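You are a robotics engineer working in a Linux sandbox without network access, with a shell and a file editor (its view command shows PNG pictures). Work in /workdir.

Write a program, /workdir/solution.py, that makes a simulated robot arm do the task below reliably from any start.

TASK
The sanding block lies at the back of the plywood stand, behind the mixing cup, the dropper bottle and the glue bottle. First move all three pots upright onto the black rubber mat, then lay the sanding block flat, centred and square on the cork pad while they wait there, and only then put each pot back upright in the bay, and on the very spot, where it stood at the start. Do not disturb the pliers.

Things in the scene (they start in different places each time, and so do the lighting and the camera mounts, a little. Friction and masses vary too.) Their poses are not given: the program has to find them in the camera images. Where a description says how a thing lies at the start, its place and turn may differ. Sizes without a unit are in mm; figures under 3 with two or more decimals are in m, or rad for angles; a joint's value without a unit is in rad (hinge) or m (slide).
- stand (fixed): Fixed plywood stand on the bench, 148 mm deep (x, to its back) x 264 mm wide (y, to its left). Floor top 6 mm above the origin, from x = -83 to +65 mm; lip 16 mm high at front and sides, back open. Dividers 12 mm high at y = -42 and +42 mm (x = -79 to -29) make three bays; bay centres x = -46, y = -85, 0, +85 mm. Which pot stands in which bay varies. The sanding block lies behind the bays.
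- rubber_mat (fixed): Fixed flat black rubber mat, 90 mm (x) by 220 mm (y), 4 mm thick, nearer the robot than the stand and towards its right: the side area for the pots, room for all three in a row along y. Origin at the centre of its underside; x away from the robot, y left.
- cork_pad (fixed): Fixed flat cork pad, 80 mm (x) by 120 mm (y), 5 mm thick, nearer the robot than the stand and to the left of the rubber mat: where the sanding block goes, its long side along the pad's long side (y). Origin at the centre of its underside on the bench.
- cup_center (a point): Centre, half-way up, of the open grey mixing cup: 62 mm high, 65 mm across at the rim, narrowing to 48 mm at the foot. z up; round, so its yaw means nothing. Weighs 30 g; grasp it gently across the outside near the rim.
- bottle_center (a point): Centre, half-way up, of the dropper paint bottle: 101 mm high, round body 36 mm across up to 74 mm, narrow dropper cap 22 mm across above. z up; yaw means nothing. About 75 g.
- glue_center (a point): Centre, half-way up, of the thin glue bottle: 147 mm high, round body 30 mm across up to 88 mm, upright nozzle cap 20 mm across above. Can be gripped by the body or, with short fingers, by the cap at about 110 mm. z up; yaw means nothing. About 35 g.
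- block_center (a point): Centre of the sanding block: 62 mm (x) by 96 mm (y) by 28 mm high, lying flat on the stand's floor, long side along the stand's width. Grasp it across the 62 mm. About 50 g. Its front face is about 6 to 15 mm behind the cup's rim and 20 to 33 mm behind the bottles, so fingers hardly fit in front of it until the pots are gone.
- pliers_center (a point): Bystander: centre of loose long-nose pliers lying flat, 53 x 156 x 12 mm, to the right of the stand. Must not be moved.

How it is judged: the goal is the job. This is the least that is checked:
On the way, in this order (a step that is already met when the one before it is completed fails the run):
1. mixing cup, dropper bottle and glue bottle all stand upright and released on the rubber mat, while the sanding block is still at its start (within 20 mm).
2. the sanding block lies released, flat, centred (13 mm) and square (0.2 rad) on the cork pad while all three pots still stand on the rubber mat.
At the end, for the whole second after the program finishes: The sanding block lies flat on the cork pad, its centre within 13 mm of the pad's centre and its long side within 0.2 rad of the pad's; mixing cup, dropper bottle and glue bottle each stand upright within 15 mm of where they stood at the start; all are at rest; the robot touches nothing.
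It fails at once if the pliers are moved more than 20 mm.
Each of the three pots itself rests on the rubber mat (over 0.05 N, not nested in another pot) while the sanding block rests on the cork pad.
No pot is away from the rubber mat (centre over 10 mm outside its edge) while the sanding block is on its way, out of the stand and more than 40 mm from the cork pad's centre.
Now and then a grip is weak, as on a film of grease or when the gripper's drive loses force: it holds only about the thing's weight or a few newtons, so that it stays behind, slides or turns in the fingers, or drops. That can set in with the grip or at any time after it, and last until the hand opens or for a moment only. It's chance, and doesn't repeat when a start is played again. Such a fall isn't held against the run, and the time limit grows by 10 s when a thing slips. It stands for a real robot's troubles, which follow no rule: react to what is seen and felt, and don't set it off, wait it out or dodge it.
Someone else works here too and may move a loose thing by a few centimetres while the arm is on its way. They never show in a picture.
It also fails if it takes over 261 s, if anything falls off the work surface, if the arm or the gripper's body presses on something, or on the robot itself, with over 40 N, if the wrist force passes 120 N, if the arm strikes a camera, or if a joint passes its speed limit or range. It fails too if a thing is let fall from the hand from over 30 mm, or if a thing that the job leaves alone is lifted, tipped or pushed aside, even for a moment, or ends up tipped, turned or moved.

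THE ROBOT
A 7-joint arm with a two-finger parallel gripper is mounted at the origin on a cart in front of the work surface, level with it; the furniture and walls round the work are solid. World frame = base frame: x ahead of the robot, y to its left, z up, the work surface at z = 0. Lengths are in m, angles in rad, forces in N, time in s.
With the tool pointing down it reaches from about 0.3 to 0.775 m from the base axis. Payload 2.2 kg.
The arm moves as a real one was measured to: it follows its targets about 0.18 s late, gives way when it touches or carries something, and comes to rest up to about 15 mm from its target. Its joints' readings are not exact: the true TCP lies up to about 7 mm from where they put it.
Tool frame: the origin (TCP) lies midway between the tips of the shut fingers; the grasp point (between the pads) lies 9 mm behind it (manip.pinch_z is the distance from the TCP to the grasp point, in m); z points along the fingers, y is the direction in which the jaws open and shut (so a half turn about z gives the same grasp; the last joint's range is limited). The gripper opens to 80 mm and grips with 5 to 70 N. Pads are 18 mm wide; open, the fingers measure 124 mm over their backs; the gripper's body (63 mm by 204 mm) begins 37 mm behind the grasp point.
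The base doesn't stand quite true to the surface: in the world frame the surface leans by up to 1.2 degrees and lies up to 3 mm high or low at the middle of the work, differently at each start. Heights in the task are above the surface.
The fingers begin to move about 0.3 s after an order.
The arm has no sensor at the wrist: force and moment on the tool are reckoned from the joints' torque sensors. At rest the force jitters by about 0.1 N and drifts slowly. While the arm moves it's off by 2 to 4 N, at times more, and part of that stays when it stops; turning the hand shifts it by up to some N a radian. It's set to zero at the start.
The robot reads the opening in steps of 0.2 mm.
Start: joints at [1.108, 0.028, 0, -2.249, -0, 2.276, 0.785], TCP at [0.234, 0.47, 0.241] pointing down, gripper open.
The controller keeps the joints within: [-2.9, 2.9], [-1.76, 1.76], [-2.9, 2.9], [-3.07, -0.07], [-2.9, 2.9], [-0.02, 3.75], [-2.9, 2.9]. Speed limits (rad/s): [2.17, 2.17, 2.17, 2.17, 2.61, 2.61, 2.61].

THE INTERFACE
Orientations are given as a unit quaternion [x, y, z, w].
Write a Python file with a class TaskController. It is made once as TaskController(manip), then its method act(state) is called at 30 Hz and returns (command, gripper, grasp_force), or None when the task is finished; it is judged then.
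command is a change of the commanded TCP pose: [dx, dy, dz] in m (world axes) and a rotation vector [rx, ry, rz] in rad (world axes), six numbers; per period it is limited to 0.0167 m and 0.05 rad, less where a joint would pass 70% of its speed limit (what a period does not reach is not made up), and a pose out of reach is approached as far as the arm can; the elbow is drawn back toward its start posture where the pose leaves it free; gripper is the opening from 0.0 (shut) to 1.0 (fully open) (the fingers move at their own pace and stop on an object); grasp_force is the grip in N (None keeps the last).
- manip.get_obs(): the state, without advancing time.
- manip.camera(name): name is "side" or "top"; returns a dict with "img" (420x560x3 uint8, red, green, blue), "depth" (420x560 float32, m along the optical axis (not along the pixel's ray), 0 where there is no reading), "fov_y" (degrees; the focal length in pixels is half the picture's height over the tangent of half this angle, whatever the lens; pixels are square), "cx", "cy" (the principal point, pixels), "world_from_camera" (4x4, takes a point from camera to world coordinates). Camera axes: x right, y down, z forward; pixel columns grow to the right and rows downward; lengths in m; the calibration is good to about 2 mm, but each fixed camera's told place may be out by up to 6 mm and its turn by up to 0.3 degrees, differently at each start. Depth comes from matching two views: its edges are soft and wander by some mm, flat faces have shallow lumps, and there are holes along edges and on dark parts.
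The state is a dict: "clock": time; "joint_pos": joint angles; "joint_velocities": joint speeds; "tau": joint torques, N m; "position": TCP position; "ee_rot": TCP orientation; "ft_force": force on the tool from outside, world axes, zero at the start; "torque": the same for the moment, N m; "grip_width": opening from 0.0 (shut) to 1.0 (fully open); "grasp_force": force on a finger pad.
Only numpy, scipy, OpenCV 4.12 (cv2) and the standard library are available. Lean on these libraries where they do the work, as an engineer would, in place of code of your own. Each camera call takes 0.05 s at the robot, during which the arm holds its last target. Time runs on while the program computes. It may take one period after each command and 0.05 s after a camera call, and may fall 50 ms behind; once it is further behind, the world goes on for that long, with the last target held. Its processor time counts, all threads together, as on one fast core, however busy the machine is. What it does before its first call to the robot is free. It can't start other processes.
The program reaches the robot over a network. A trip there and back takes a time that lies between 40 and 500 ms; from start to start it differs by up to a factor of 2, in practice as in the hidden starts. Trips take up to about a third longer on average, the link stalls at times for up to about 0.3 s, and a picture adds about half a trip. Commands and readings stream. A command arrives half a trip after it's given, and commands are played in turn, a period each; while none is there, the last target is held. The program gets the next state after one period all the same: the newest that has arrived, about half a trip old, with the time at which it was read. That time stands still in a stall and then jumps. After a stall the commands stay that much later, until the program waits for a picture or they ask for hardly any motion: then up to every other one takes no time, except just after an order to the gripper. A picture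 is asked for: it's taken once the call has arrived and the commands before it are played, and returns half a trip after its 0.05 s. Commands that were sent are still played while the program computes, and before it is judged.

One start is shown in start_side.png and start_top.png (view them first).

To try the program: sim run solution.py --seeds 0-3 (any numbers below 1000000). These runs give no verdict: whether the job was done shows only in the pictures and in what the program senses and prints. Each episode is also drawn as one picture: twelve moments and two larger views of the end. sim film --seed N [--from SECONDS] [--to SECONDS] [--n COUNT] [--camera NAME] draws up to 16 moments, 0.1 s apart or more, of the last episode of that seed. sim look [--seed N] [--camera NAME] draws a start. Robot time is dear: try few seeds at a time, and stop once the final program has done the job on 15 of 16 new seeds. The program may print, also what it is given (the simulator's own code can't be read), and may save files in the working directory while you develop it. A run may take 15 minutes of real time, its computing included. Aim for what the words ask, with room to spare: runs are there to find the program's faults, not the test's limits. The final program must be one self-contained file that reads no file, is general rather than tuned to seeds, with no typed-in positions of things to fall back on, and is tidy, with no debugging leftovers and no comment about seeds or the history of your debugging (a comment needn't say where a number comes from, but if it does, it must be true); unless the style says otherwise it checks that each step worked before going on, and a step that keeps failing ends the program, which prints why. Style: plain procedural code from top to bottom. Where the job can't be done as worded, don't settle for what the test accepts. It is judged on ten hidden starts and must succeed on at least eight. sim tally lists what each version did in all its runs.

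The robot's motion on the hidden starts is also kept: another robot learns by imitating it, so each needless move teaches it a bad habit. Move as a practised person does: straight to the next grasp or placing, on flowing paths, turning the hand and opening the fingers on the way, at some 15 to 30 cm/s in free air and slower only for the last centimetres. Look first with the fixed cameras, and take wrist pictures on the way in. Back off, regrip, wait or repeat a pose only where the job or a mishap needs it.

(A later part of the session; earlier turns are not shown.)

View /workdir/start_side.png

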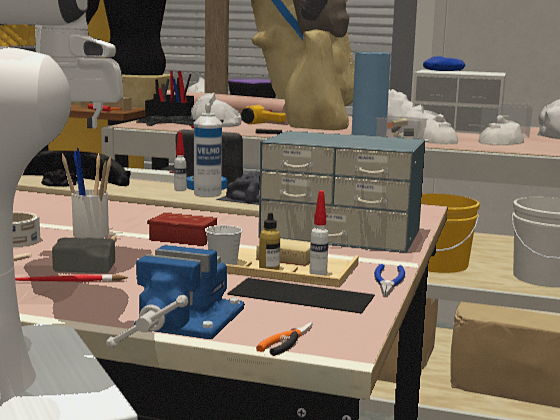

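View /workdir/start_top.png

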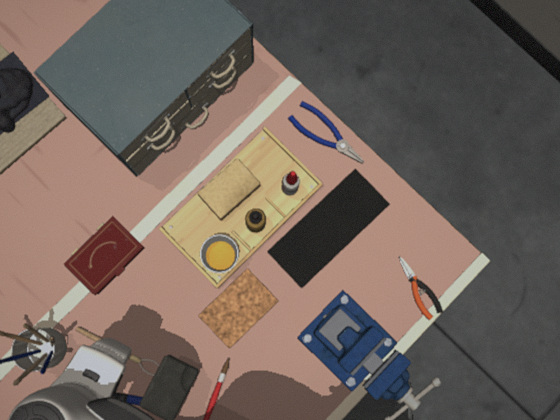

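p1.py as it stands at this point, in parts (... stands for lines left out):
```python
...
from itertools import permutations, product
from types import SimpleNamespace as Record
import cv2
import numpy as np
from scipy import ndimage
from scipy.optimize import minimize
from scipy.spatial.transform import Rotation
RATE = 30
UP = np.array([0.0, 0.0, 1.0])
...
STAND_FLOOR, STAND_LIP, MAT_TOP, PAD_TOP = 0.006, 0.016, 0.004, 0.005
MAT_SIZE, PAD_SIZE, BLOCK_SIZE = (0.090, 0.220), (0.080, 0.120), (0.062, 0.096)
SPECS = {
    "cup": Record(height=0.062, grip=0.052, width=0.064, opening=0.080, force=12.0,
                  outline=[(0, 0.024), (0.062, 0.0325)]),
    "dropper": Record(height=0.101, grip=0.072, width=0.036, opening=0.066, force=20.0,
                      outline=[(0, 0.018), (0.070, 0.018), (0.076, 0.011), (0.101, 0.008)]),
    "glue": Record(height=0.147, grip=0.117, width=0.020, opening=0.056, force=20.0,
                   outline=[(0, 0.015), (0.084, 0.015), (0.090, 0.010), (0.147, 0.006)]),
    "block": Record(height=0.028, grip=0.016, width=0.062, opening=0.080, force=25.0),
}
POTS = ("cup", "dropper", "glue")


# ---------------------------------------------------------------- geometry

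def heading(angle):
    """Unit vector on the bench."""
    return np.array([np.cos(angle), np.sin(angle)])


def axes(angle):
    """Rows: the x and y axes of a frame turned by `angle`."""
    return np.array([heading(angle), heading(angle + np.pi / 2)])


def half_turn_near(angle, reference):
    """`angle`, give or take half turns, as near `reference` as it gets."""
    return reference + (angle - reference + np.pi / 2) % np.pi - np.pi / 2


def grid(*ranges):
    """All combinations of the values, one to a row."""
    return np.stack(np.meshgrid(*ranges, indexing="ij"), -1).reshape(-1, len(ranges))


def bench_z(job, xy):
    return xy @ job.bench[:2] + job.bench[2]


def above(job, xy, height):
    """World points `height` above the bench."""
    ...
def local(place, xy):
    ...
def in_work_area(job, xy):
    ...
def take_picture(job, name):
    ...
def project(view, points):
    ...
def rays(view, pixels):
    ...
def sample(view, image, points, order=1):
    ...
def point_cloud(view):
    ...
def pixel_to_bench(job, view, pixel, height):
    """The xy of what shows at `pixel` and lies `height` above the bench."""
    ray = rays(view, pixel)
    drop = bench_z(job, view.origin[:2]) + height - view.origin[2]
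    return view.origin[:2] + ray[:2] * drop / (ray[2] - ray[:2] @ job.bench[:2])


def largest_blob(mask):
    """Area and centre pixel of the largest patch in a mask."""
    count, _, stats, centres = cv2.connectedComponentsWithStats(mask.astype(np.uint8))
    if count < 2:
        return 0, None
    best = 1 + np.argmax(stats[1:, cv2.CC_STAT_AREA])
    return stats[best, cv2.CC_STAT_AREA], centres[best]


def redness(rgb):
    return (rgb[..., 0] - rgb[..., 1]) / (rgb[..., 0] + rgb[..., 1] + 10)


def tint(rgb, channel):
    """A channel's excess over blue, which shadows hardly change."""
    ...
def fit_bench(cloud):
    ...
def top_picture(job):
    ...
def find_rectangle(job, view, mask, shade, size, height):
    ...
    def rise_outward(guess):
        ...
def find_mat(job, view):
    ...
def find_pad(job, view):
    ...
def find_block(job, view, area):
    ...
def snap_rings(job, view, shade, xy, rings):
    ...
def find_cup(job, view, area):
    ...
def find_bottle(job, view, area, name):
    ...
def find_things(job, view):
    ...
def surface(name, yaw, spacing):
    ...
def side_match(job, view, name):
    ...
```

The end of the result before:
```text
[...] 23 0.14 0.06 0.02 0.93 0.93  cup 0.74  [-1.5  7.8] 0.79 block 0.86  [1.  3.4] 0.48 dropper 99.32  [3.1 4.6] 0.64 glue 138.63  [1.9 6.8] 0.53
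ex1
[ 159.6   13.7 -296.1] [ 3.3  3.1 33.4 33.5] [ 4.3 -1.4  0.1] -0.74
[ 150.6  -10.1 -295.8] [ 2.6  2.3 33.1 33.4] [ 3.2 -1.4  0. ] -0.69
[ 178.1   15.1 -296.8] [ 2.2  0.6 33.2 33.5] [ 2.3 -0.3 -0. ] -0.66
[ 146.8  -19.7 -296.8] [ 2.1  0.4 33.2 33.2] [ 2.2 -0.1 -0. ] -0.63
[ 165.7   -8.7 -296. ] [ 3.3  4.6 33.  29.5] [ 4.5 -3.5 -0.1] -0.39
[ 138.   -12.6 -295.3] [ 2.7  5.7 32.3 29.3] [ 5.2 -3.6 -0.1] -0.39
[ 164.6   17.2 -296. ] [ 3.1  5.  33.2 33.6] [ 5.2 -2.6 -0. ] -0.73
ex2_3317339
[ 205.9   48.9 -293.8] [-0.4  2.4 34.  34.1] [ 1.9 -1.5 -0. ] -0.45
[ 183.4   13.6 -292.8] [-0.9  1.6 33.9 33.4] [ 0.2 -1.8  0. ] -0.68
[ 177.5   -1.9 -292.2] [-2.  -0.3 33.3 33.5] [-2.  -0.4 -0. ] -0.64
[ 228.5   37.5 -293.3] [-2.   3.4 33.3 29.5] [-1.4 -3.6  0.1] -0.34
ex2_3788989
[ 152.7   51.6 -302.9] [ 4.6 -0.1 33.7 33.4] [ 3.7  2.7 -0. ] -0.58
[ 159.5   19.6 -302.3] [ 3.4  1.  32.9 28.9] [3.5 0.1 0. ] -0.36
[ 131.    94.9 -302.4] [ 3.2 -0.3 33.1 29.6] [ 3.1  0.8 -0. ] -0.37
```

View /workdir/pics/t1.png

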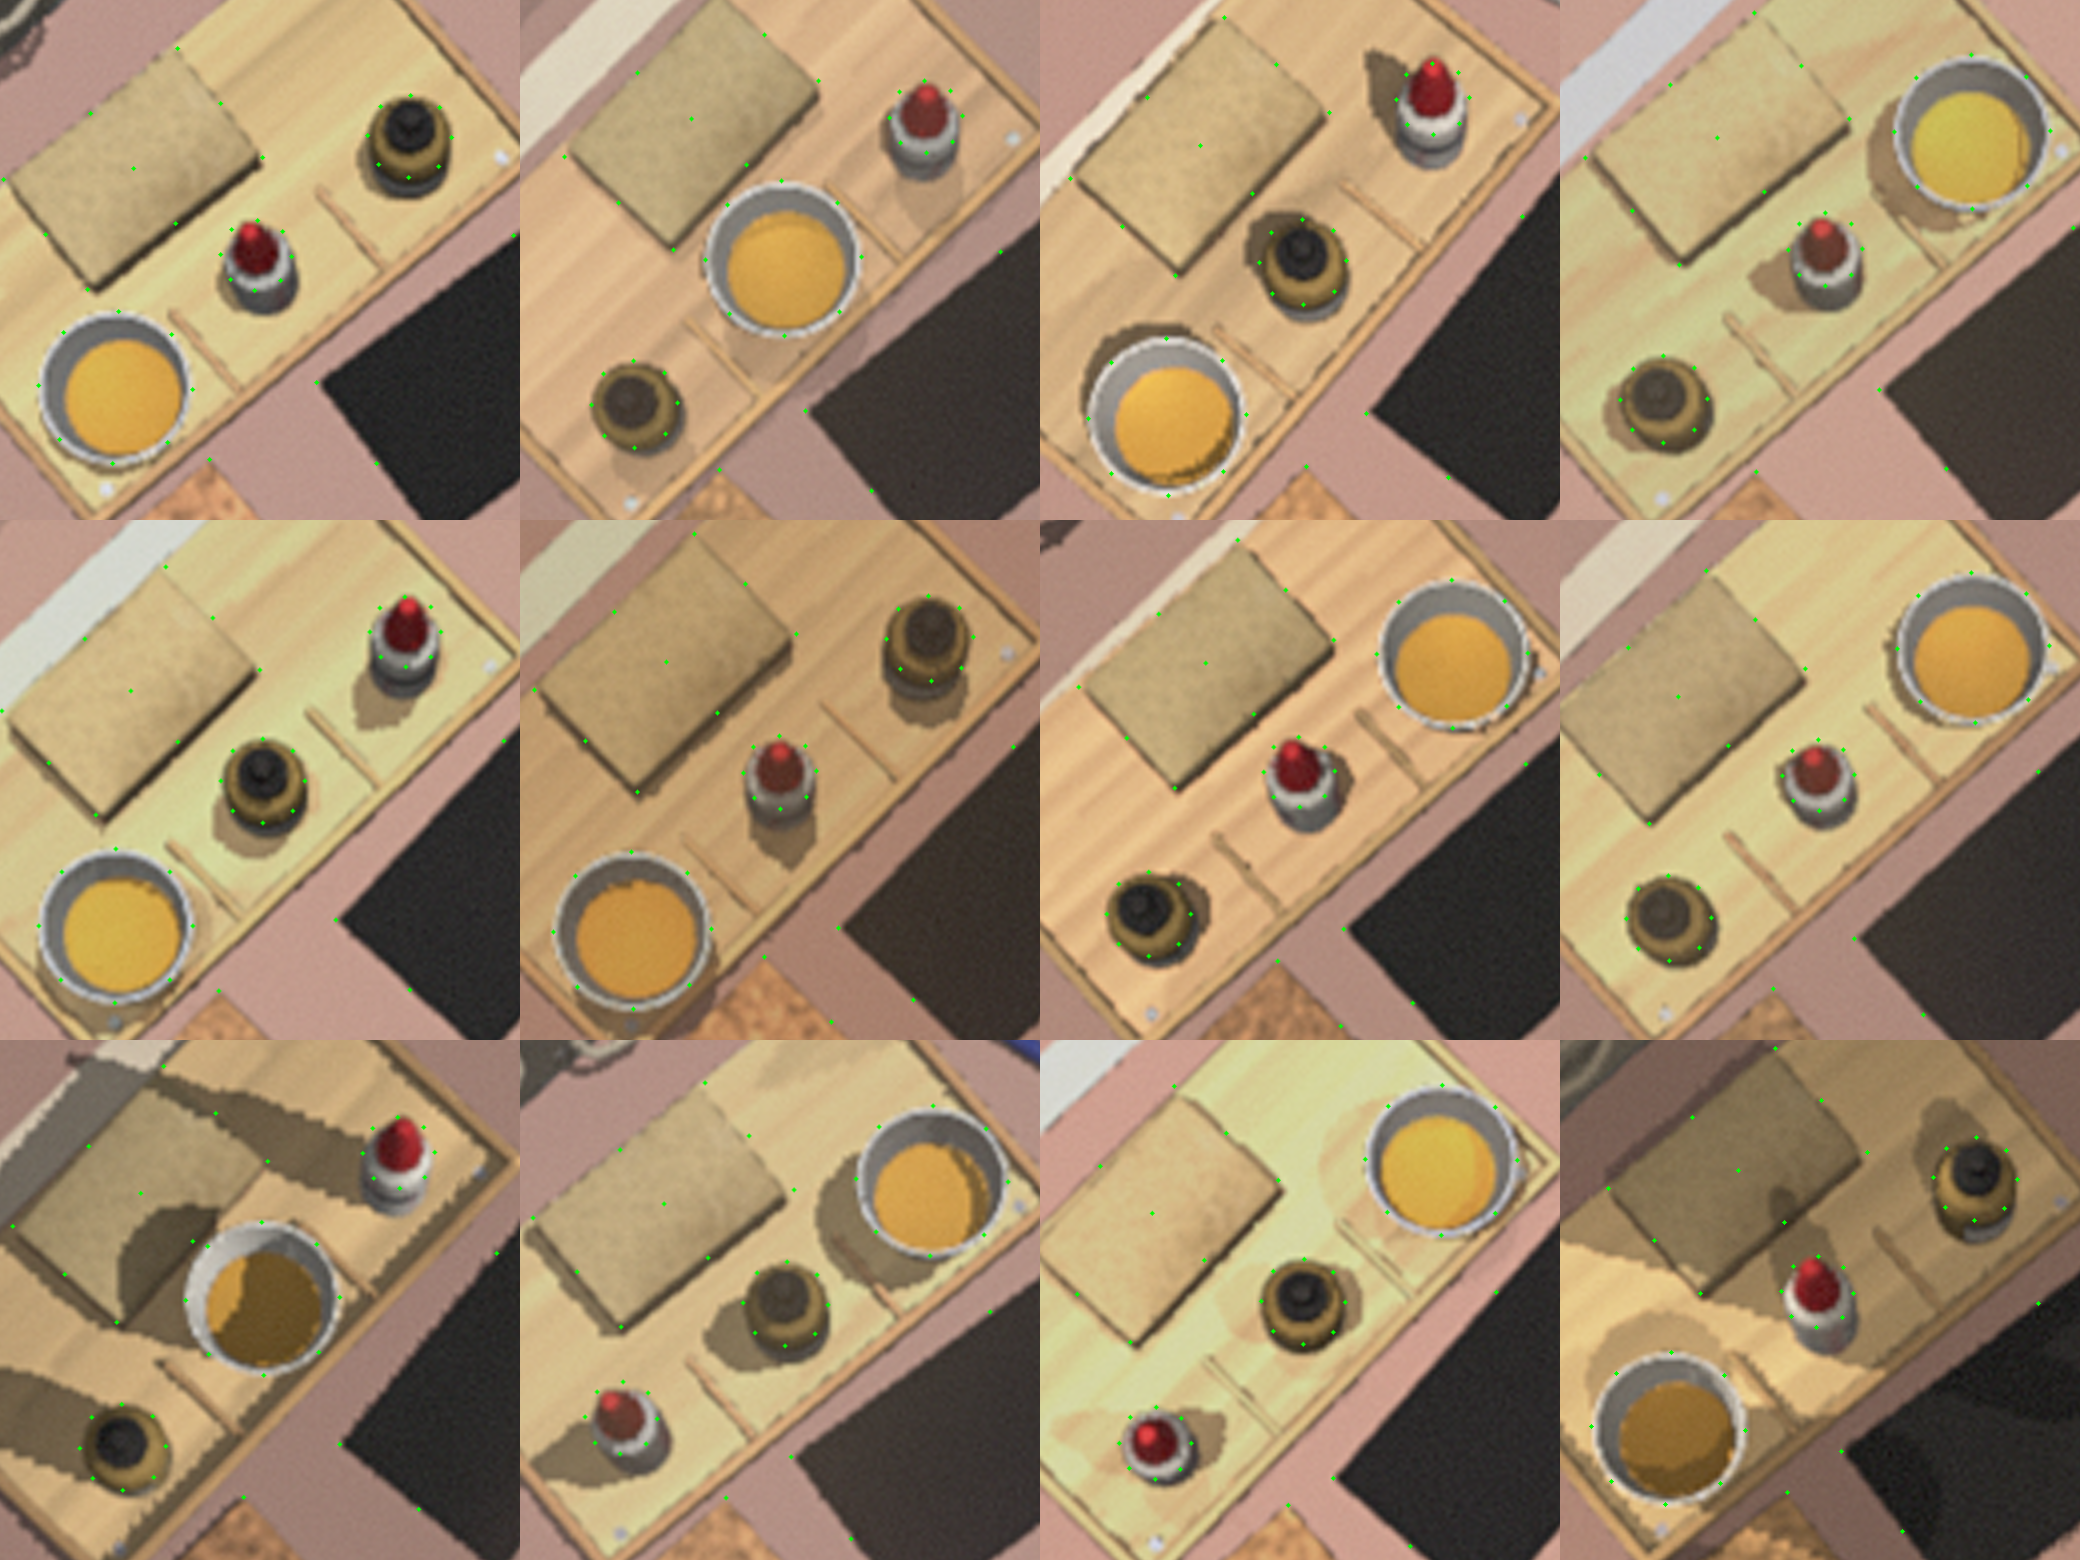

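```bash
cd /workdir; python3 - <<'E'
s=open('p1.py').read()
a=s.index('def largest_blob');b=s.index('def redness')
s=s[:a]+s[b:]
s=s.replace('''POTS = ("cup", "dropper", "glue")
''','''POTS = ("cup", "dropper", "glue")
BAY_TO_DIVIDER_END = 0.017

# The arm: modified Denavit-Hartenberg rows (a, d, sine of alpha), and how it yields.
LINKS = [(0, 0.333, 0), (0, 0, -1), (0, 0.316, 1), (0.0825, 0, 1), (-0.0825, 0.384, -1),
         (0, 0, 1), (0.088, 0, 1)]
WRIST_TO_TCP = 0.2192
TOOL_STIFFNESS = np.diag([600.0, 600, 600, 13, 13, 13])
JOINT_STIFFNESS = np.diag([60.0, 30, 35, 8, 22, 50, 11])
JOINT_FRICTION = np.array([0.7, 0.8, 0.6, 0.85, 0.8, 0.7, 0.47])
# The dark disc on top of the wrist: radius, slope, and centre as seen from the TCP.
DISC_RADIUS, DISC_SLOPE, DISC_CENTRE = 0.0333, 0.16, np.array([0.0, 0.0, -0.297])

FREE_SPEED, CARRY_SPEED, NEAR_SPEED, TURN_SPEED = 0.26, 0.19, 0.09, 1.1
CARRY_HEIGHT = STAND_LIP + 0.014
TRIES = 6


class Mishap(Exception):
    """A step did not go as meant; the scene has to be looked at afresh."""


class GiveUp(Exception):
    """The job cannot go on."""
''')
open('p1.py','w').write(s)
E
cat > p2.py <<'E'


def radius_of(name):
    return 0.057 if name == "block" else max(radius for _, radius in SPECS[name].outline)


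def find_scenery(job, view):
    """Thinned points of all that stands round the work, without the robot and the things."""
    solid = (view.height > 0.04) & (ndimage.maximum_filter(view.height, 25) < 0.23)
    points = view.cloud[solid]
    for name, place in job.things.items():
        points = points[np.linalg.norm(points[:, :2] - place.xy, axis=1) > 0.055]
    points = points[np.linalg.norm(points[:, :2] - job.mat.xy, axis=1) < 0.42]
    return points[np.unique(np.round(points / 0.012), axis=0, return_index=True)[1]]


def measure_hand_eye(job, view):
    """Compare the wrist's disc in a top picture with where the resting arm says it is."""
    state = job.state
    wrist = (Rotation.from_quat(state["ee_rot"])
             * Rotation.from_euler("z", np.pi / 4 - state["joint_pos"][6])).as_matrix()
    told = state["position"] + wrist @ DISC_CENTRE
    x, y, z = ((view.cloud[view.height > 0.2] - told) @ wrist).T
    on_disc = (np.hypot(x, y) < 0.022) & (abs(z) < 0.03)
    if on_disc.sum() < 300:
        return
    centre = told + wrist[:, 2] * np.median((z - DISC_SLOPE * x)[on_disc])
    plane = np.array([[1, 0, DISC_SLOPE], [0, 1, 0]]) @ wrist.T
    circle = heading(np.linspace(0, 2 * np.pi, 48, endpoint=False)).T @ plane
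    light = np.log(view.rgb[..., 1] + 10)
    for step, band in ((0.002, 0.002), (0.0003, 0.0012)):
        centres = centre + grid(*[np.arange(-9, 10) * step] * 2) @ plane
        outer, inner = (sample(view, light, centres[:, None] + (DISC_RADIUS + d) * circle)
                        for d in (band, -band))
        contrast = np.minimum(outer - inner, 0.8).mean(1)
        centre = centres[np.argmax(contrast)]
    if contrast.max() > 0.25:
        job.hand_eyes.append(told - centre)
        change = np.mean(job.hand_eyes, axis=0) - job.hand_eye
        job.hand_eye += change
        job.pose[:3] -= change
    print("  disc", (told - centre) * 1000, contrast.max().round(2))  #DBG


def look_from_top(job):
    """Update the things that the arm does not hide; return those missing from plain view."""
    view = top_picture(job)
    job.state = job.manip.get_obs()
    measure_hand_eye(job, view)
    labels = ndimage.label(view.height > 0.08)[0]
    arm = np.isin(labels, np.unique(labels[view.height > 0.26])).astype(np.uint8)

    def hidden(name, place):
        points = surface(name, place.yaw, 0.03)[0] * [1.3, 1.3, 1] + above(job, place.xy, STAND_FLOOR)
        return sample(view, arm, points, order=0).any()

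    found, missing = find_things(job, view), []
    for name, known in job.things.items():
        if name in found and not hidden(name, found[name]):
            print("  top", name, local(Record(xy=known.xy, yaw=job.yaw), found[name].xy) * 1000, known.seen, round(found[name].yaw - known.yaw, 2))  #DBG
            job.things[name] = found[name]
        elif not hidden(name, known):
            missing.append(name)
    return missing


def align_side_camera(job, view):
    """The shift that makes the side camera agree with the top one on the pots and the bench."""
    points = point_cloud(view)[::2, ::2].reshape(-1, 3)
    on_mat = (abs(local(job.mat, points[:, :2])) < np.divide(MAT_SIZE, 2)).all(1)
    rise = MAT_TOP - np.median((points[:, 2] - bench_z(job, points[:, :2]))[on_mat])
    view.origin[2] += rise
    matches = [side_match(job, view, name) for name in POTS]
    return np.r_[matches[0][0][np.argmax(sum(scores for _, scores in matches))], rise]


def look_from_side(job, names):
    """Check on things that the arm hides from above, and follow those that were moved."""
    view = take_picture(job, "side")
    view.origin += job.side_shift
    for name in names:
        shifts, scores = side_match(job, view, name)
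        best = np.argmax(scores)
        in_place = scores[np.linalg.norm(shifts, axis=1) < 0.006].max()
        print("  side", name, shifts[best] @ axes(job.yaw).T * 1000, scores[best].round(2), in_place.round(2))  #DBG
        if scores[best] > in_place + 0.2 and scores[best] > 0.25:
            print("  MOVED")  #DBG
            job.things[name].xy = job.things[name].xy + shifts[best]
    job.state = job.manip.get_obs()


# ---------------------------------------------------------------- clearance and routes

def hand_rotation(pose):
    """Rotation matrices of one hand pose or many."""
    turn = Rotation.from_euler("ZYX", pose[..., 3:] * [1, -1, 1]).as_matrix()
    return turn @ np.array([[0.0, 1, 0], [1, 0, 0], [0, 0, -1]])


def backed_off(pose, distance):
    """The pose moved back along the fingers."""
    return np.r_[pose[:3] - distance * hand_rotation(pose)[:, 2], pose[3:]]


def hand_boxes(opening, carried=None):
    """Rounded boxes (centre, half size, rounding) about the grasp point, in the tool frame."""
    boxes = [((0, 0, -0.083), (0.017, 0.093, 0.038), 0.008),
             ((0, 0.022, -0.145), (0, 0.022, 0), 0.044),
             ((0, 0, -0.20), (0, 0, 0.06), 0.046)]
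    boxes += [((0, side * (opening / 2 + 0.011), -0.014), (0.01, 0.011, 0.023), 0) for side in (-1, 1)]
    if carried:
        spec = SPECS[carried]
        half = np.divide(BLOCK_SIZE[::-1], 2) if carried == "block" else [0.85 * radius_of(carried)] * 2
        boxes.append(((0, 0, spec.grip - spec.height / 2), (*half, spec.height / 2), 0))
    return boxes


def obstacles(job, places, without=None):
    """One set of points for the scenery and one for each thing."""
    return [job.scenery] + [surface(name, place.yaw, 0.02)[0] + above(job, place.xy, STAND_FLOOR)
                            for name, place in places.items() if name != without]


def clearances(poses, boxes, point_sets):
    """Least distance of the hand and the wrist, over all poses, from each set of points."""
    poses = np.atleast_2d(poses)
    turns = hand_rotation(poses)
    fingers = turns[:, :, 2]
    inward = np.cross(fingers, np.cross(fingers, poses[:, :3] * [1, 1, 0] - 0.3 * UP))
    inward /= np.linalg.norm(inward, axis=1, keepdims=True)
    wrists = poses[:, :3] - 0.21 * fingers + 0.088 * inward
    span = np.vstack([poses[:, :3], wrists])
    gaps = []
    for points in point_sets:
        points = points[((points > span.min(0) - 0.14) & (points < span.max(0) + 0.14)).all(1)]
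        gap = np.linalg.norm(points - wrists[:, None], axis=2).min(initial=1) - 0.055
        in_tool = (points - poses[:, None, :3]) @ turns
        for centre, half, rounding in boxes:
            beyond = abs(in_tool - centre) - half
            distance = np.linalg.norm(np.maximum(beyond, 0), axis=2) + np.minimum(beyond.max(2), 0)
            gap = min(gap, distance.min(initial=1) - rounding)
        gaps.append(gap)
    return np.array(gaps)


def timed_path(corners, speeds):
    """A pose for each period along the corners, with starts, bends and stops rounded off."""
    corners = np.array(corners)
    legs = np.diff(corners, axis=0)
    durations = np.maximum(np.linalg.norm(legs[:, :3], axis=1) / speeds,
                           np.linalg.norm(legs[:, 3:], axis=1) / TURN_SPEED)
    times = np.r_[0, np.cumsum(durations + 1e-6)] * RATE
    window = np.hanning(14)[1:-1]
    ticks = np.arange(2 - len(window), np.ceil(times[-1]) + len(window))
    return np.transpose([np.convolve(np.interp(ticks, times, values), window / window.sum(), "valid")
                         for values in corners.T])


def plan_route(job, leave, enter, goal, opening, carried=None):
    """The shortest arch from here by way of `leave` and `enter` to `goal` that stays clear."""
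    boxes, point_sets = hand_boxes(opening, carried), obstacles(job, job.things, carried)
    wanted = np.minimum(0.016, clearances([job.pose, goal], boxes, point_sets) - 0.003)
    across = heading(np.arctan2(*(enter - leave)[1::-1]) + np.pi / 2)
    speeds = ([NEAR_SPEED, CARRY_SPEED, CARRY_SPEED, NEAR_SPEED] if carried
              else [CARRY_SPEED, FREE_SPEED, FREE_SPEED, NEAR_SPEED])
    shapes = product([0, 0.015, 0.03, 0.05, 0.075, 0.1, 0.13, 0.16],
                     [0, 0.025, -0.025, 0.05, -0.05, 0.08, -0.08] if carried else [0, 0.04, -0.04])
    tried = []
    for rise, bulge in sorted(shapes, key=lambda shape: (2.5 if carried else 0.8) * shape[0] + abs(shape[1])):
        arch = np.array([leave, (leave + enter) / 2, enter])
        arch[:, 2] = np.maximum(arch[:, 2], arch[:, 2].min() + rise)
        arch[1, 2] = (arch[0, 2] + arch[2, 2]) / 2
        arch[1, :2] += bulge * across
        path = timed_path([job.pose, *arch, goal], speeds)
        spare = (clearances(path[::3], boxes, point_sets) - wanted).min()
        if spare >= 0:
            print("  route", rise, bulge, len(tried), wanted * 1000)  #DBG
            return path
        tried.append((spare, path))
    print("  NOROUTE", max(t[0] for t in tried), wanted * 1000)  #DBG
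    return max(tried, key=lambda entry: round(entry[0], 3))[1]


def pot_pose(job, name, xy, floor, wish):
    """The hand on a pot standing at `xy`, turned from `wish` as little as the neighbours allow."""
    boxes, point_sets = hand_boxes(SPECS[name].opening), obstacles(job, job.things, name)
    options = []
    for yaw in sorted(job.yaw + np.arange(-1.5, 1.3, 0.25), key=lambda yaw: abs(yaw - wish)):
        pose = np.r_[above(job, xy, floor + SPECS[name].grip), yaw, 0, 0]
        gap = min(clearances(pose, boxes, point_sets).min(), 0.018)
        options.append((gap - 0.008 * abs(yaw - wish), pose))
        if gap == 0.018:
            break
    return max(options, key=lambda option: option[0])[1]


def room_behind(job, block):
    """Free distance from the block's centre to the furniture behind it."""
    x, y = local(block, job.scenery[:, :2]).T
    return x[(x > 0) & (abs(y) < 0.04)].min(initial=1) - 0.003


def block_grasp(job, block):
    """The hand on the block, tilted off the furniture if need be, and the room left over."""
    room = room_behind(job, block)
    for tilt in np.linspace(0, 0.21, 8):
        offset = 0.012 * tilt
        spare = room + offset - (0.092 * np.cos(tilt) - 0.045 * np.sin(tilt) + 0.008)
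        if spare > 0.007:
            break
    height = floor_at(job, block.xy) + SPECS["block"].grip + 0.034 * np.sin(tilt)
    return np.r_[above(job, block.xy - offset * heading(block.yaw), height), block.yaw, tilt, 0], spare


def block_pull(job, block):
    """Where the hand has no room to grasp the block: the fingertips' first and last pose
    for drawing it up to the dividers, and its place after that. Otherwise None."""
    bays = Record(xy=np.mean(list(job.homes.values()), axis=0), yaw=job.yaw)
    travel = local(bays, block.xy)[0] - BLOCK_SIZE[0] / 2 - BAY_TO_DIVIDER_END - 0.001
    if block_grasp(job, block)[1] > 0.003 or travel < 0.01:
        return None
    poses = [np.r_[above(job, block.xy + behind * heading(block.yaw), STAND_FLOOR + 0.021),
                   block.yaw - np.pi / 2, 0, 0.26] for behind in (0.049, 0.042 - travel)]
    return *poses, Record(xy=block.xy - travel * heading(block.yaw), yaw=block.yaw, seen=False)


def choose_slots(job):
    """Places on the mat: in the order of the bays, unless that crowds the hand at the block."""
    block = job.things["block"]
    pull = block_pull(job, block)
    poses = [*pull[:2], block_grasp(job, pull[2])[0]] if pull else [block_grasp(job, block)[0]]
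    options = []
    for order, x in product(permutations(range(3)), (0, -0.013)):
        spots = job.mat.xy + grid([x], [0.074, 0, -0.074]) @ axes(job.mat.yaw)
        places = {name: Record(xy=spots[slot], yaw=0.0) for name, slot in zip(job.order, order)}
        gap = clearances(poses, hand_boxes(0.08), obstacles(job, places)[1:]).min()
        shuffle = np.abs(np.subtract(order, range(3))).sum()
        options.append((min(gap, 0.02) - 0.003 * shuffle + 0.1 * x, places))
    print("  slots", [round(o[0] * 1000) for o in options])  #DBG
    return {name: place.xy for name, place in max(options, key=lambda option: option[0])[1].items()}


def lies_on(place, size, xy, margin=0.0):
    return (abs(local(place, xy)) < np.divide(size, 2) - margin).all()


def floor_at(job, xy):
    """Height of what a thing at `xy` stands on."""
    for place, size, top in ((job.mat, MAT_SIZE, MAT_TOP), (job.pad, PAD_SIZE, PAD_TOP),
                             (job.stand, STAND_SIZE, STAND_FLOOR)):
        if lies_on(place, size, xy):
            return top
    return 0.0


def free_slot(job, name):
    """The pot's place on the mat, or the nearest to it that the other pots leave free."""
    spots = job.mat.xy + grid([-0.013, 0, 0.013], np.linspace(-0.078, 0.078, 27)) @ axes(job.mat.yaw)
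    spots = np.vstack([job.slots[name], spots])
    gaps = np.min([np.linalg.norm(spots - job.things[other].xy, axis=1) - radius_of(other)
                   for other in POTS if other != name], axis=0) - radius_of(name)
    return spots[np.argmax(20 * np.minimum(gaps, 0.016) - np.linalg.norm(spots - spots[0], axis=1))]


# ---------------------------------------------------------------- driving the arm

def jacobian(joints):
    frame, origins, directions = np.eye(4), [], []
    for (a, d, twist), c, s in zip(LINKS, np.cos(joints), np.sin(joints)):
        flat = 1 - abs(twist)
        frame = frame @ [[c, -s, 0, a], [s * flat, c * flat, -twist, -d * twist],
                         [s * twist, c * twist, flat, d * flat], [0, 0, 0, 1]]
        origins.append(frame[:3, 3])
        directions.append(frame[:3, 2])
    tcp = origins[-1] + WRIST_TO_TCP * directions[-1]
    return np.hstack([np.cross(directions, tcp - origins), directions]).T


def tcp_of(job, pose):
    """Position and orientation of the TCP, as the arm reckons them."""
    turn = hand_rotation(pose)
    return pose[:3] + job.manip.pinch_z * turn[:, 2] + job.hand_eye, Rotation.from_matrix(turn)


def twist_between(start, end):
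    return np.r_[end[0] - start[0], (end[1] * start[1].inv()).as_rotvec()]


def step(job, pose):
    """One period. The target leads the pose by as much as joint friction holds the arm back."""
    wanted = tcp_of(job, pose)
    jac = jacobian(job.joints)
    inverse = np.linalg.pinv(jac)
    motion = inverse @ twist_between(job.wanted, wanted)
    motion -= 0.04 * job.joints[2] * (np.eye(7) - inverse @ jac)[:, 2]
    job.joints += motion
    job.sliding = np.clip(job.sliding + np.clip(motion / 0.002, -0.35, 0.35), -1, 1)
    stiffness = jac.T @ TOOL_STIFFNESS @ jac + JOINT_STIFFNESS
    lead = jac @ np.linalg.solve(stiffness, JOINT_FRICTION * job.sliding) + job.trim
    target = wanted[0] + lead[:3], Rotation.from_rotvec(lead[3:]) * wanted[1]
    command = twist_between(job.target, target)
    command /= max(1, np.linalg.norm(command[:3]) / 0.016, np.linalg.norm(command[3:]) / 0.048,
                   abs(inverse @ command).max() / 0.048)
    job.target = job.target[0] + command[:3], Rotation.from_rotvec(command[3:]) * job.target[1]
    job.pose, job.wanted = pose.copy(), wanted
    job.state = yield command, job.opening / 0.08, job.force


def hold(job, seconds, until=lambda: False):
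    for _ in range(round(seconds * RATE)):
        if until():
            return True
        yield from step(job, job.pose)
    return False


def shortfall(job):
    """How far the arm will come to rest from the pose it was sent to."""
    state = job.state
    coasting = 0.12 * jacobian(state["joint_pos"]) @ state["joint_velocities"]
    now = state["position"], Rotation.from_quat(state["ee_rot"])
    return twist_between(now, tcp_of(job, job.pose)) - coasting


def finger_gap(job):
    return job.state["grip_width"] * 0.08


def travel(job, goal, opening):
    """Take the empty hand off what it last touched and down onto `goal`."""
    leave, enter = backed_off(job.pose, job.way_out), backed_off(goal, 0.012)
    path = plan_route(job, leave, enter, goal, max(opening, job.opening))
    for tick, pose in enumerate(path):
        if opening > job.opening or tick >= min(10, len(path) - 1):
            job.opening = opening
        yield from step(job, pose)
    job.way_out = 0.0


def reach_down(job, goal):
    """The last centimetres; stops if the fingers land on something."""
    error = shortfall(job)
    print("  hover err", error * 1000)  #DBG
    goal = goal + np.r_[0.7 * error[:3], 0.7 * error[5], 0, 0]
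    job.way_out = np.linalg.norm((goal - job.pose)[:3])
    job.free_force = job.state["ft_force"][2]
    for pose in timed_path([job.pose, goal], NEAR_SPEED):
        yield from step(job, pose)


# ---------------------------------------------------------------- the steps of the job

def grasp_pose(job, name):
    place = job.things[name]
    if name == "block":
        pull = block_pull(job, place)
        return pull[0] if pull else block_grasp(job, place)[0]
    return pot_pose(job, name, place.xy, floor_at(job, place.xy), job.yaw)


def approach(job, name):
    """Stop just over a thing, see that it is still there, and return the pose to go down to."""
    spec = SPECS[name]
    gap = spec.height - spec.grip + 0.024
    grasp = grasp_pose(job, name)
    for _ in range(TRIES):
        pulling = name == "block" and block_pull(job, job.things[name])
        yield from travel(job, backed_off(grasp, gap), 0.045 if pulling else spec.opening)
        look_from_side(job, dict.fromkeys([*POTS, name]))
        if len(job.hand_eyes) < 1 or (name != "block" and not job.things["block"].seen):
            expect_all(look_from_top(job))
        grasp = grasp_pose(job, name)
        change = backed_off(grasp, gap) - job.pose
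        if np.linalg.norm(change[:3]) < 0.015 and abs(change[3]) < 0.1:
            return grasp
    raise Mishap(f"the {name} does not stay in one place")


def expect_all(missing):
    if missing:
        raise Mishap(f"the {missing[0]} is not as it was left")


def grip(job, name):
    """Shut the fingers and feel that they hold the thing."""
    spec = SPECS[name]
    job.opening, job.force = 0.0, spec.force
    yield from hold(job, 2.0, lambda: job.state["grasp_force"] > 0.6 * spec.force)
    print("  grip", round(finger_gap(job) * 1000, 1), round(job.state["grasp_force"], 1), shortfall(job) * 1000, round(job.state["ft_force"][2] - job.free_force, 1))  #DBG
    if not 0.5 * spec.width < finger_gap(job) < spec.width + 0.008:
        raise Mishap(f"the fingers did not get hold of the {name}")


def carry(job, name, target):
    """Lift the thing over the stand's lip and set it down at the target."""
    spec, floor = SPECS[name], floor_at(job, target.xy)
    if name == "block":
        goal = np.r_[above(job, target.xy, floor + spec.grip), target.yaw, 0, 0]
    else:
        goal = pot_pose(job, name, target.xy, floor, job.pose[3])
    leave = backed_off(job.pose, CARRY_HEIGHT - floor_at(job, job.things[name].xy))
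    enter = backed_off(goal, CARRY_HEIGHT - floor)
    for pose in plan_route(job, leave, enter, backed_off(goal, -0.002), spec.width, name):
        yield from step(job, pose)
        if finger_gap(job) < 0.4 * spec.width:
            raise Mishap(f"the {name} slipped from the fingers")


def release(job, name, target):
    """Open the fingers, and look round while they move."""
    job.opening = SPECS[name].opening
    job.things[name] = Record(xy=target.xy, yaw=target.yaw, seen=False)
    yield from hold(job, 0.2)
    missing = look_from_top(job)
    print("  release", shortfall(job) * 1000, round(job.state["ft_force"][2] - job.free_force, 1))  #DBG
    if not (yield from hold(job, 2.0, lambda: finger_gap(job) > SPECS[name].width + 0.004)):
        raise Mishap("the fingers did not open")
    expect_all(missing)


def pull_block(job):
    """Draw the block away from the furniture with the fingertips."""
    _, end, place = block_pull(job, job.things["block"])
    eased = end + np.r_[0.005 * heading(place.yaw), 0.004, 0, 0, 0]
    for pose in timed_path([job.pose, end], NEAR_SPEED):
        yield from step(job, pose)
    for pose in timed_path([end, eased], NEAR_SPEED):
        yield from step(job, pose)
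    job.things["block"] = place


def survey(job):
    """After a mishap: let go, move out of the top camera's way and find everything again."""
    job.opening = 0.08
    yield from hold(job, 2.0, lambda: finger_gap(job) > 0.07)
    yield from travel(job, np.r_[job.lookout, job.yaw, 0, 0], 0.08)
    yield from hold(job, 0.3)
    missing = look_from_top(job)
    if missing:
        raise GiveUp(f"the {missing[0]} cannot be found")


def next_move(job):
    """The thing to move next and its target, or None when all is in place."""
    block = job.things["block"]
    laid = (np.linalg.norm(block.xy - job.pad.xy) < 0.009
            and abs(half_turn_near(block.yaw - job.pad.yaw, 0)) < 0.12)
    strays = [name for name in job.order if not lies_on(job.mat, MAT_SIZE, job.things[name].xy, 0.014)]
    job.returning |= laid and block.seen and not strays
    if strays and not job.returning:
        return strays[0], Record(xy=free_slot(job, strays[0]), yaw=0.0)
    if not laid:
        return "block", job.pad
    for name in reversed(job.order):
        if np.linalg.norm(job.things[name].xy - job.homes[name]) > 0.010:
            return name, Record(xy=job.homes[name], yaw=0.0)
    return None


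def first_look(job):
    """Find the fixtures and the things, and note where the pots belong."""
    view = top_picture(job)
    job.mat = find_mat(job, view)
    job.pad = job.mat and find_pad(job, view)
    if not job.pad:
        raise GiveUp("the mat or the cork pad cannot be found")
    job.things = find_things(job, view)
    if len(job.things) < len(SPECS):
        raise GiveUp(f"cannot find {sorted(set(SPECS) - set(job.things))}")
    job.homes = {name: job.things[name].xy for name in POTS}
    job.order = sorted(POTS, key=lambda name: -local(job.mat, job.homes[name])[1])
    row = job.homes[job.order[0]] - job.homes[job.order[-1]]
    job.yaw = np.arctan2(row[1], row[0]) - np.pi / 2
    job.stand = Record(xy=np.mean(list(job.homes.values()), axis=0) + 0.037 * heading(job.yaw), yaw=job.yaw)
    job.scenery = find_scenery(job, view)
    job.slots = choose_slots(job)
    job.side_shift = align_side_camera(job, take_picture(job, "side"))
    print(job.order, "room", room_behind(job, job.things["block"]), len(job.scenery), job.side_shift * 1000)  #DBG


def do_job(job):
    first_look(job)
    tries = dict.fromkeys(SPECS, 0)
    while move := next_move(job):
        name = move[0]
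        print(round(job.state["clock"], 1), name)  #DBG
        tries[name] += 1
        if tries[name] > TRIES:
            raise GiveUp(f"the {name} will not get to its place")
        try:
            grasp = yield from approach(job, name)
            move = next_move(job)
            if not move or move[0] != name:
                continue
            yield from reach_down(job, grasp)
            if name == "block" and block_pull(job, job.things[name]):
                yield from pull_block(job)
                continue
            yield from grip(job, name)
            yield from carry(job, *move)
            yield from release(job, *move)
            if not next_move(job):
                for pose in timed_path([job.pose, backed_off(job.pose, job.way_out + 0.02)], CARRY_SPEED):
                    yield from step(job, pose)
                job.way_out = 0.0
                look_from_side(job, POTS)
        except Mishap as mishap:
            print(f"Looking again: {mishap}.")
            yield from survey(job)


def run(manip):
    """The whole program, as a generator that takes states and gives commands."""
    state = yield
    tcp = state["position"], Rotation.from_quat(state["ee_rot"])
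    jaws = tcp[1].as_matrix()[:, 1]
    pose = np.r_[tcp[0] + manip.pinch_z * UP, np.arctan2(jaws[1], jaws[0]), 0, 0]
    job = Record(manip=manip, state=state, pose=pose, wanted=tcp, target=tcp, lookout=pose[:3].copy(),
                 joints=np.array(state["joint_pos"]), sliding=np.zeros(7), trim=np.zeros(6),
                 opening=0.08, force=None, way_out=0.0, bench=None, hand_eye=np.zeros(3),
                 hand_eyes=[], returning=False)
    manip.job = job  #DBG
    try:
        yield from do_job(job)
        print("Done: the block is on the pad and the pots are back in their bays.")
    except GiveUp as reason:
        print(f"Stopped: {reason}.")
    while True:
        yield None


class TaskController:
    def __init__(self, manip):
        self.program = run(manip)
        next(self.program)

    def act(self, state):
        return self.program.send(state)
E
cat > wrap.py <<'E'


import pickle, copy, time
np.set_printoptions(precision=1, suppress=True, linewidth=200)
_TC = TaskController
class _M:
    def __init__(s, m): s.m=m; s.pinch_z=m.pinch_z; s.pics=[]; s.log=[]
    def get_obs(s): return s.m.get_obs()
    def camera(s, n):
        c=s.m.camera(n); j=s.job
        s.pics.append((n,c,s.m.get_obs(),len(s.log),copy.deepcopy({k:v for k,v in vars(j).items() if k!='manip'}))); return c
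class TaskController:
    def __init__(s, m): s.m=_M(m); s.c=_TC(s.m)
    def act(s, st):
        o=s.c.act(st); j=s.m.job
        s.m.log.append((st,j.target,j.wanted,j.joints.copy(),j.sliding.copy(),j.opening,j.hand_eye.copy()))
        if o is None:
            k=int(abs(s.m.pics[0][1]['world_from_camera'][0,3])*1e7); print('KEY',k)
            pickle.dump((s.m.log,s.m.pics),open(f'data/r_{k}.pkl','wb'))
        return o
E
cat > go.sh <<'E'
#!/bin/bash
cd /workdir; cat p1.py p2.py wrap.py $2 > dev.py
sim run dev.py --seeds $1 > out.txt; cat out.txt >> all.txt
awk '/^seed [0-9]+:/{s=$2+0} /KEY/{system("mv data/r_"$2".pkl data/run"s".pkl")}' out.txt
E
chmod +x go.sh
sed -i -E 's/, score=(score|heights.max\(\)\*1000)\)/, seen=True)/; s/^MAT_SIZE, PAD_SIZE, BLOCK_SIZE = .*/STAND_SIZE, MAT_SIZE = (0.148, 0.264), (0.090, 0.220)\nPAD_SIZE, BLOCK_SIZE = (0.080, 0.120), (0.062, 0.096)/' p1.py
time ./go.sh 5; cat out.txt
```

```text
seed 5: ran (74.57 s, 2.13 s of it while the program computed)
  peaks (forces smoothed over 0.04 s; joint_speed as a share of its limit): {'wrist_N': 9.82, 'joint_speed': 0.55}
  printed:
      slots [20, 19, 14, 13, 14, 13, 8, 7, 8, 7, 8, 7]
    ['dropper', 'glue', 'cup'] room 0.11621466028965423 1507 [ 0.   5.  -1.1]
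    0.0 dropper
      route 0 0 0 [16. 16. 16. 16. 16.]
      side cup [6.8 7.3] 0.85 0.76
      side dropper [ 6.7 10.8] 0.41 0.2
      MOVED
      side glue [5. 9.] 0.56 0.42
      disc [0.8 1.4 2.8] 0.65
      top cup [0. 0.] True 0.0
      top glue [ 0.2 -0.5] True 0.0
      hover err [ 0.3  0.4  1.8  5.2  1.7 22.4]
      grip 30.3 18.1 [ 1.4 -0.   1.1  8.2  2.8  7.1] -1.5
      route 0.05 -0.025 21 [16. 16. 16. 16.]
      disc [1.3 0.4 2.9] 0.62
      top block [-0.5 -2.6] True 0.01
      top glue [-0.4  0.4] True 0.0
      release [ 2.  -0.4 -0.3  3.9 -1.4  7.1] 0.1
    10.8 glue
      route 0 -0.04 4 [16. 16. 16.  1. 16.]
      side cup [7.  3.8] 0.89 0.78
      side dropper [-10.7   3.2] 0.59 0.42
      side glue [5. 9.] 0.39 0.2
      hover err [ 3.6 -1.4  1.4  5.  -0.4  6.6]
      grip 19.4 19.8 [ 0.2  0.5  1.4  3.6  1.4 13. ] 0.2
      route 0.05 0 19 [16. 16. 16. 16.]
      disc [2.  0.1 3.1] 0.61
      top block [1.4 2.6] True 0.01
      release [-1.2 -0.3 -1.2  1.9  2.1 10.2] -0.5
    18.8 cup
      route 0 -0.04 4 [16.  13.9 16.  16.  -0.1]
      side cup [8.7 5.6] 0.68 0.55
      side dropper [  0.3 -61.9] 0.54 0.29
      MOVED
      side glue [8.5 9.1] 0.52 0.38
      route 0.05 0 5 [16.  13.8 16.  16.  11.8]
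      side cup [5.1 5.5] 0.69 0.67
      side dropper [-9.2 63.4] 0.67 0.64
      side glue [6.8 7.3] 0.55 0.37
      hover err [ 0.6  1.8  1.5  7.4 -0.9  0.1]
      grip 63.3 12.2 [ 1.1 -0.3  0.7  8.7  0.6 -1. ] 0.9
      route 0.05 0.08 27 [16. 16. 16. 16.]
      disc [ 2.9 -0.7  1.8] 0.58
      top block [0.4 0.5] True -0.01
      release [ 1.9  0.3 -0.6  4.3 -2.9  8.1] 1.8
    30.0 block
      route 0.13 0 16 [16.   4.1 14.5 16.  16. ]
      side cup [-0.3 10.6] 0.92 0.64
      MOVED
      side dropper [ 3.6 -3.4] 0.67 0.67
      side glue [6.8 7.3] 0.48 0.34
      side block [-5.4  1.6] 0.32 0.32
      hover err [ 0.1  1.7  0.2  0.1 -0.6 12.9]
      grip 61.6 24.9 [ 0.5  1.6  0.5  0.2 -1.  12.8] 0.3
      route 0 0 0 [16. 16. 16. 16.]
      disc [0.1 0.8 1.6] 0.6
      top cup [-4.9 -5.8] False 0.0
      top dropper [-13.9  56. ] False 0.0
      top glue [-0.3  1.9] False 0.0
      release [-1.5  0.2  0.3  4.4 -0.6  3. ] 0.6
    39.4 cup
      route 0.075 0 8 [16.  12.   5.8 16.  16. ]
      side cup [3.3 7.2] 0.93 0.88
      side dropper [ 12.5 -56.2] 0.54 0.38
      side glue [6.8 7.3] 0.49 0.47
      disc [ 3.1 -0.5  2.6] 0.58
      top block [-0.8 -2.6] False -0.0
      hover err [ 0.9 -0.   1.1  5.7 -1.6  8.5]
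      grip 63.0 12.0 [ 1.2 -1.   0.7  6.2 -1.1  5.6] 1.4
      route 0 -0.025 2 [16. 16. 16. 16.]
      disc [ 2.6 -0.3  1.5] 0.61
      release [ 2.8  0.1 -0.8  3.  -3.  13. ] 1.7
    48.0 glue
      route 0 0.04 3 [16.   4.6 16.  16.  16. ]
      side cup [6.8 7.3] 0.61 0.46
      side dropper [ 3.2 10.7] 0.58 0.4
      side glue [5.1 5.5] 0.56 0.47
      hover err [-2.1 -1.4  0.7  4.4 -1.2  0.8]
      grip 19.4 19.8 [-0.9 -0.4  1.1  1.9  0.2 10.3] -0.7
      route 0.03 0 8 [16. 16. 16. 16.]
      disc [1.7 0.5 2.4] 0.63
      release [ 1.1  0.8 -1.3  3.6  4.4  3.3] 0.8
    55.7 dropper
      route 0.015 0 1 [16. 16. 16. 16.  2.]
      side cup [5. 9.] 0.93 0.6
      MOVED
      side dropper [ 3.2 10.7] 0.63 0.41
      MOVED
      side glue [ 3.2 10.7] 0.31 0.27
    57.9 cup
      route 0.03 0 2 [16.  13.8 16.  16.  16. ]
      side cup [ 1.8 -1.7] 0.86 0.86
      side dropper [0. 0.] 0.55 0.55
      side glue [3.3 7.2] 0.34 0.33
      hover err [ 0.8 -0.3  0.7  8.   2.1 10.7]
      grip 62.8 12.1 [ 0.8  0.6  0.6  6.3  1.2 15.7] -1.1
      route 0 0 0 [16. 16. 16. 16.]
      disc [2.5 0.8 2.6] 0.59
      release [-0.3  2.7 -0.6  5.7 -1.5 13.2] -0.4
    63.7 dropper
      route 0.03 0 2 [16.   4.4 16.  16.  16. ]
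      side cup [0. 0.] 0.89 0.89
      side dropper [ 0.1 -3.5] 0.51 0.51
      side glue [3.3 7.2] 0.27 0.25
      hover err [-2.8 -1.5  1.9  6.3 -0.9 -1.1]
      grip 33.9 19.5 [-0.1  0.4  1.7  4.7 -0.3 10. ] 0.3
      route 0.03 0 8 [16. 16. 16. 16.]
      disc [1.2 1.2 1.4] 0.61
      top cup [-4.2 -7.8] False 0.0
      top glue [-3.   0.5] False 0.0
      release [ 1.4  1.5 -0.3  5.2 -1.   2.3] -3.1
      side cup [3.3 7.2] 0.88 0.77
      side dropper [0. 0.] 0.41 0.41
      side glue [5. 9.] 0.55 0.49
    Done: the block is on the pad and the pots are back in their bays.
    KEY 3317339
seed 5 drawn, picture: /workdir/pics/film_28_5.png
1 run

real	1m4.006s
user	0m0.034s
sys	0m0.012s
```

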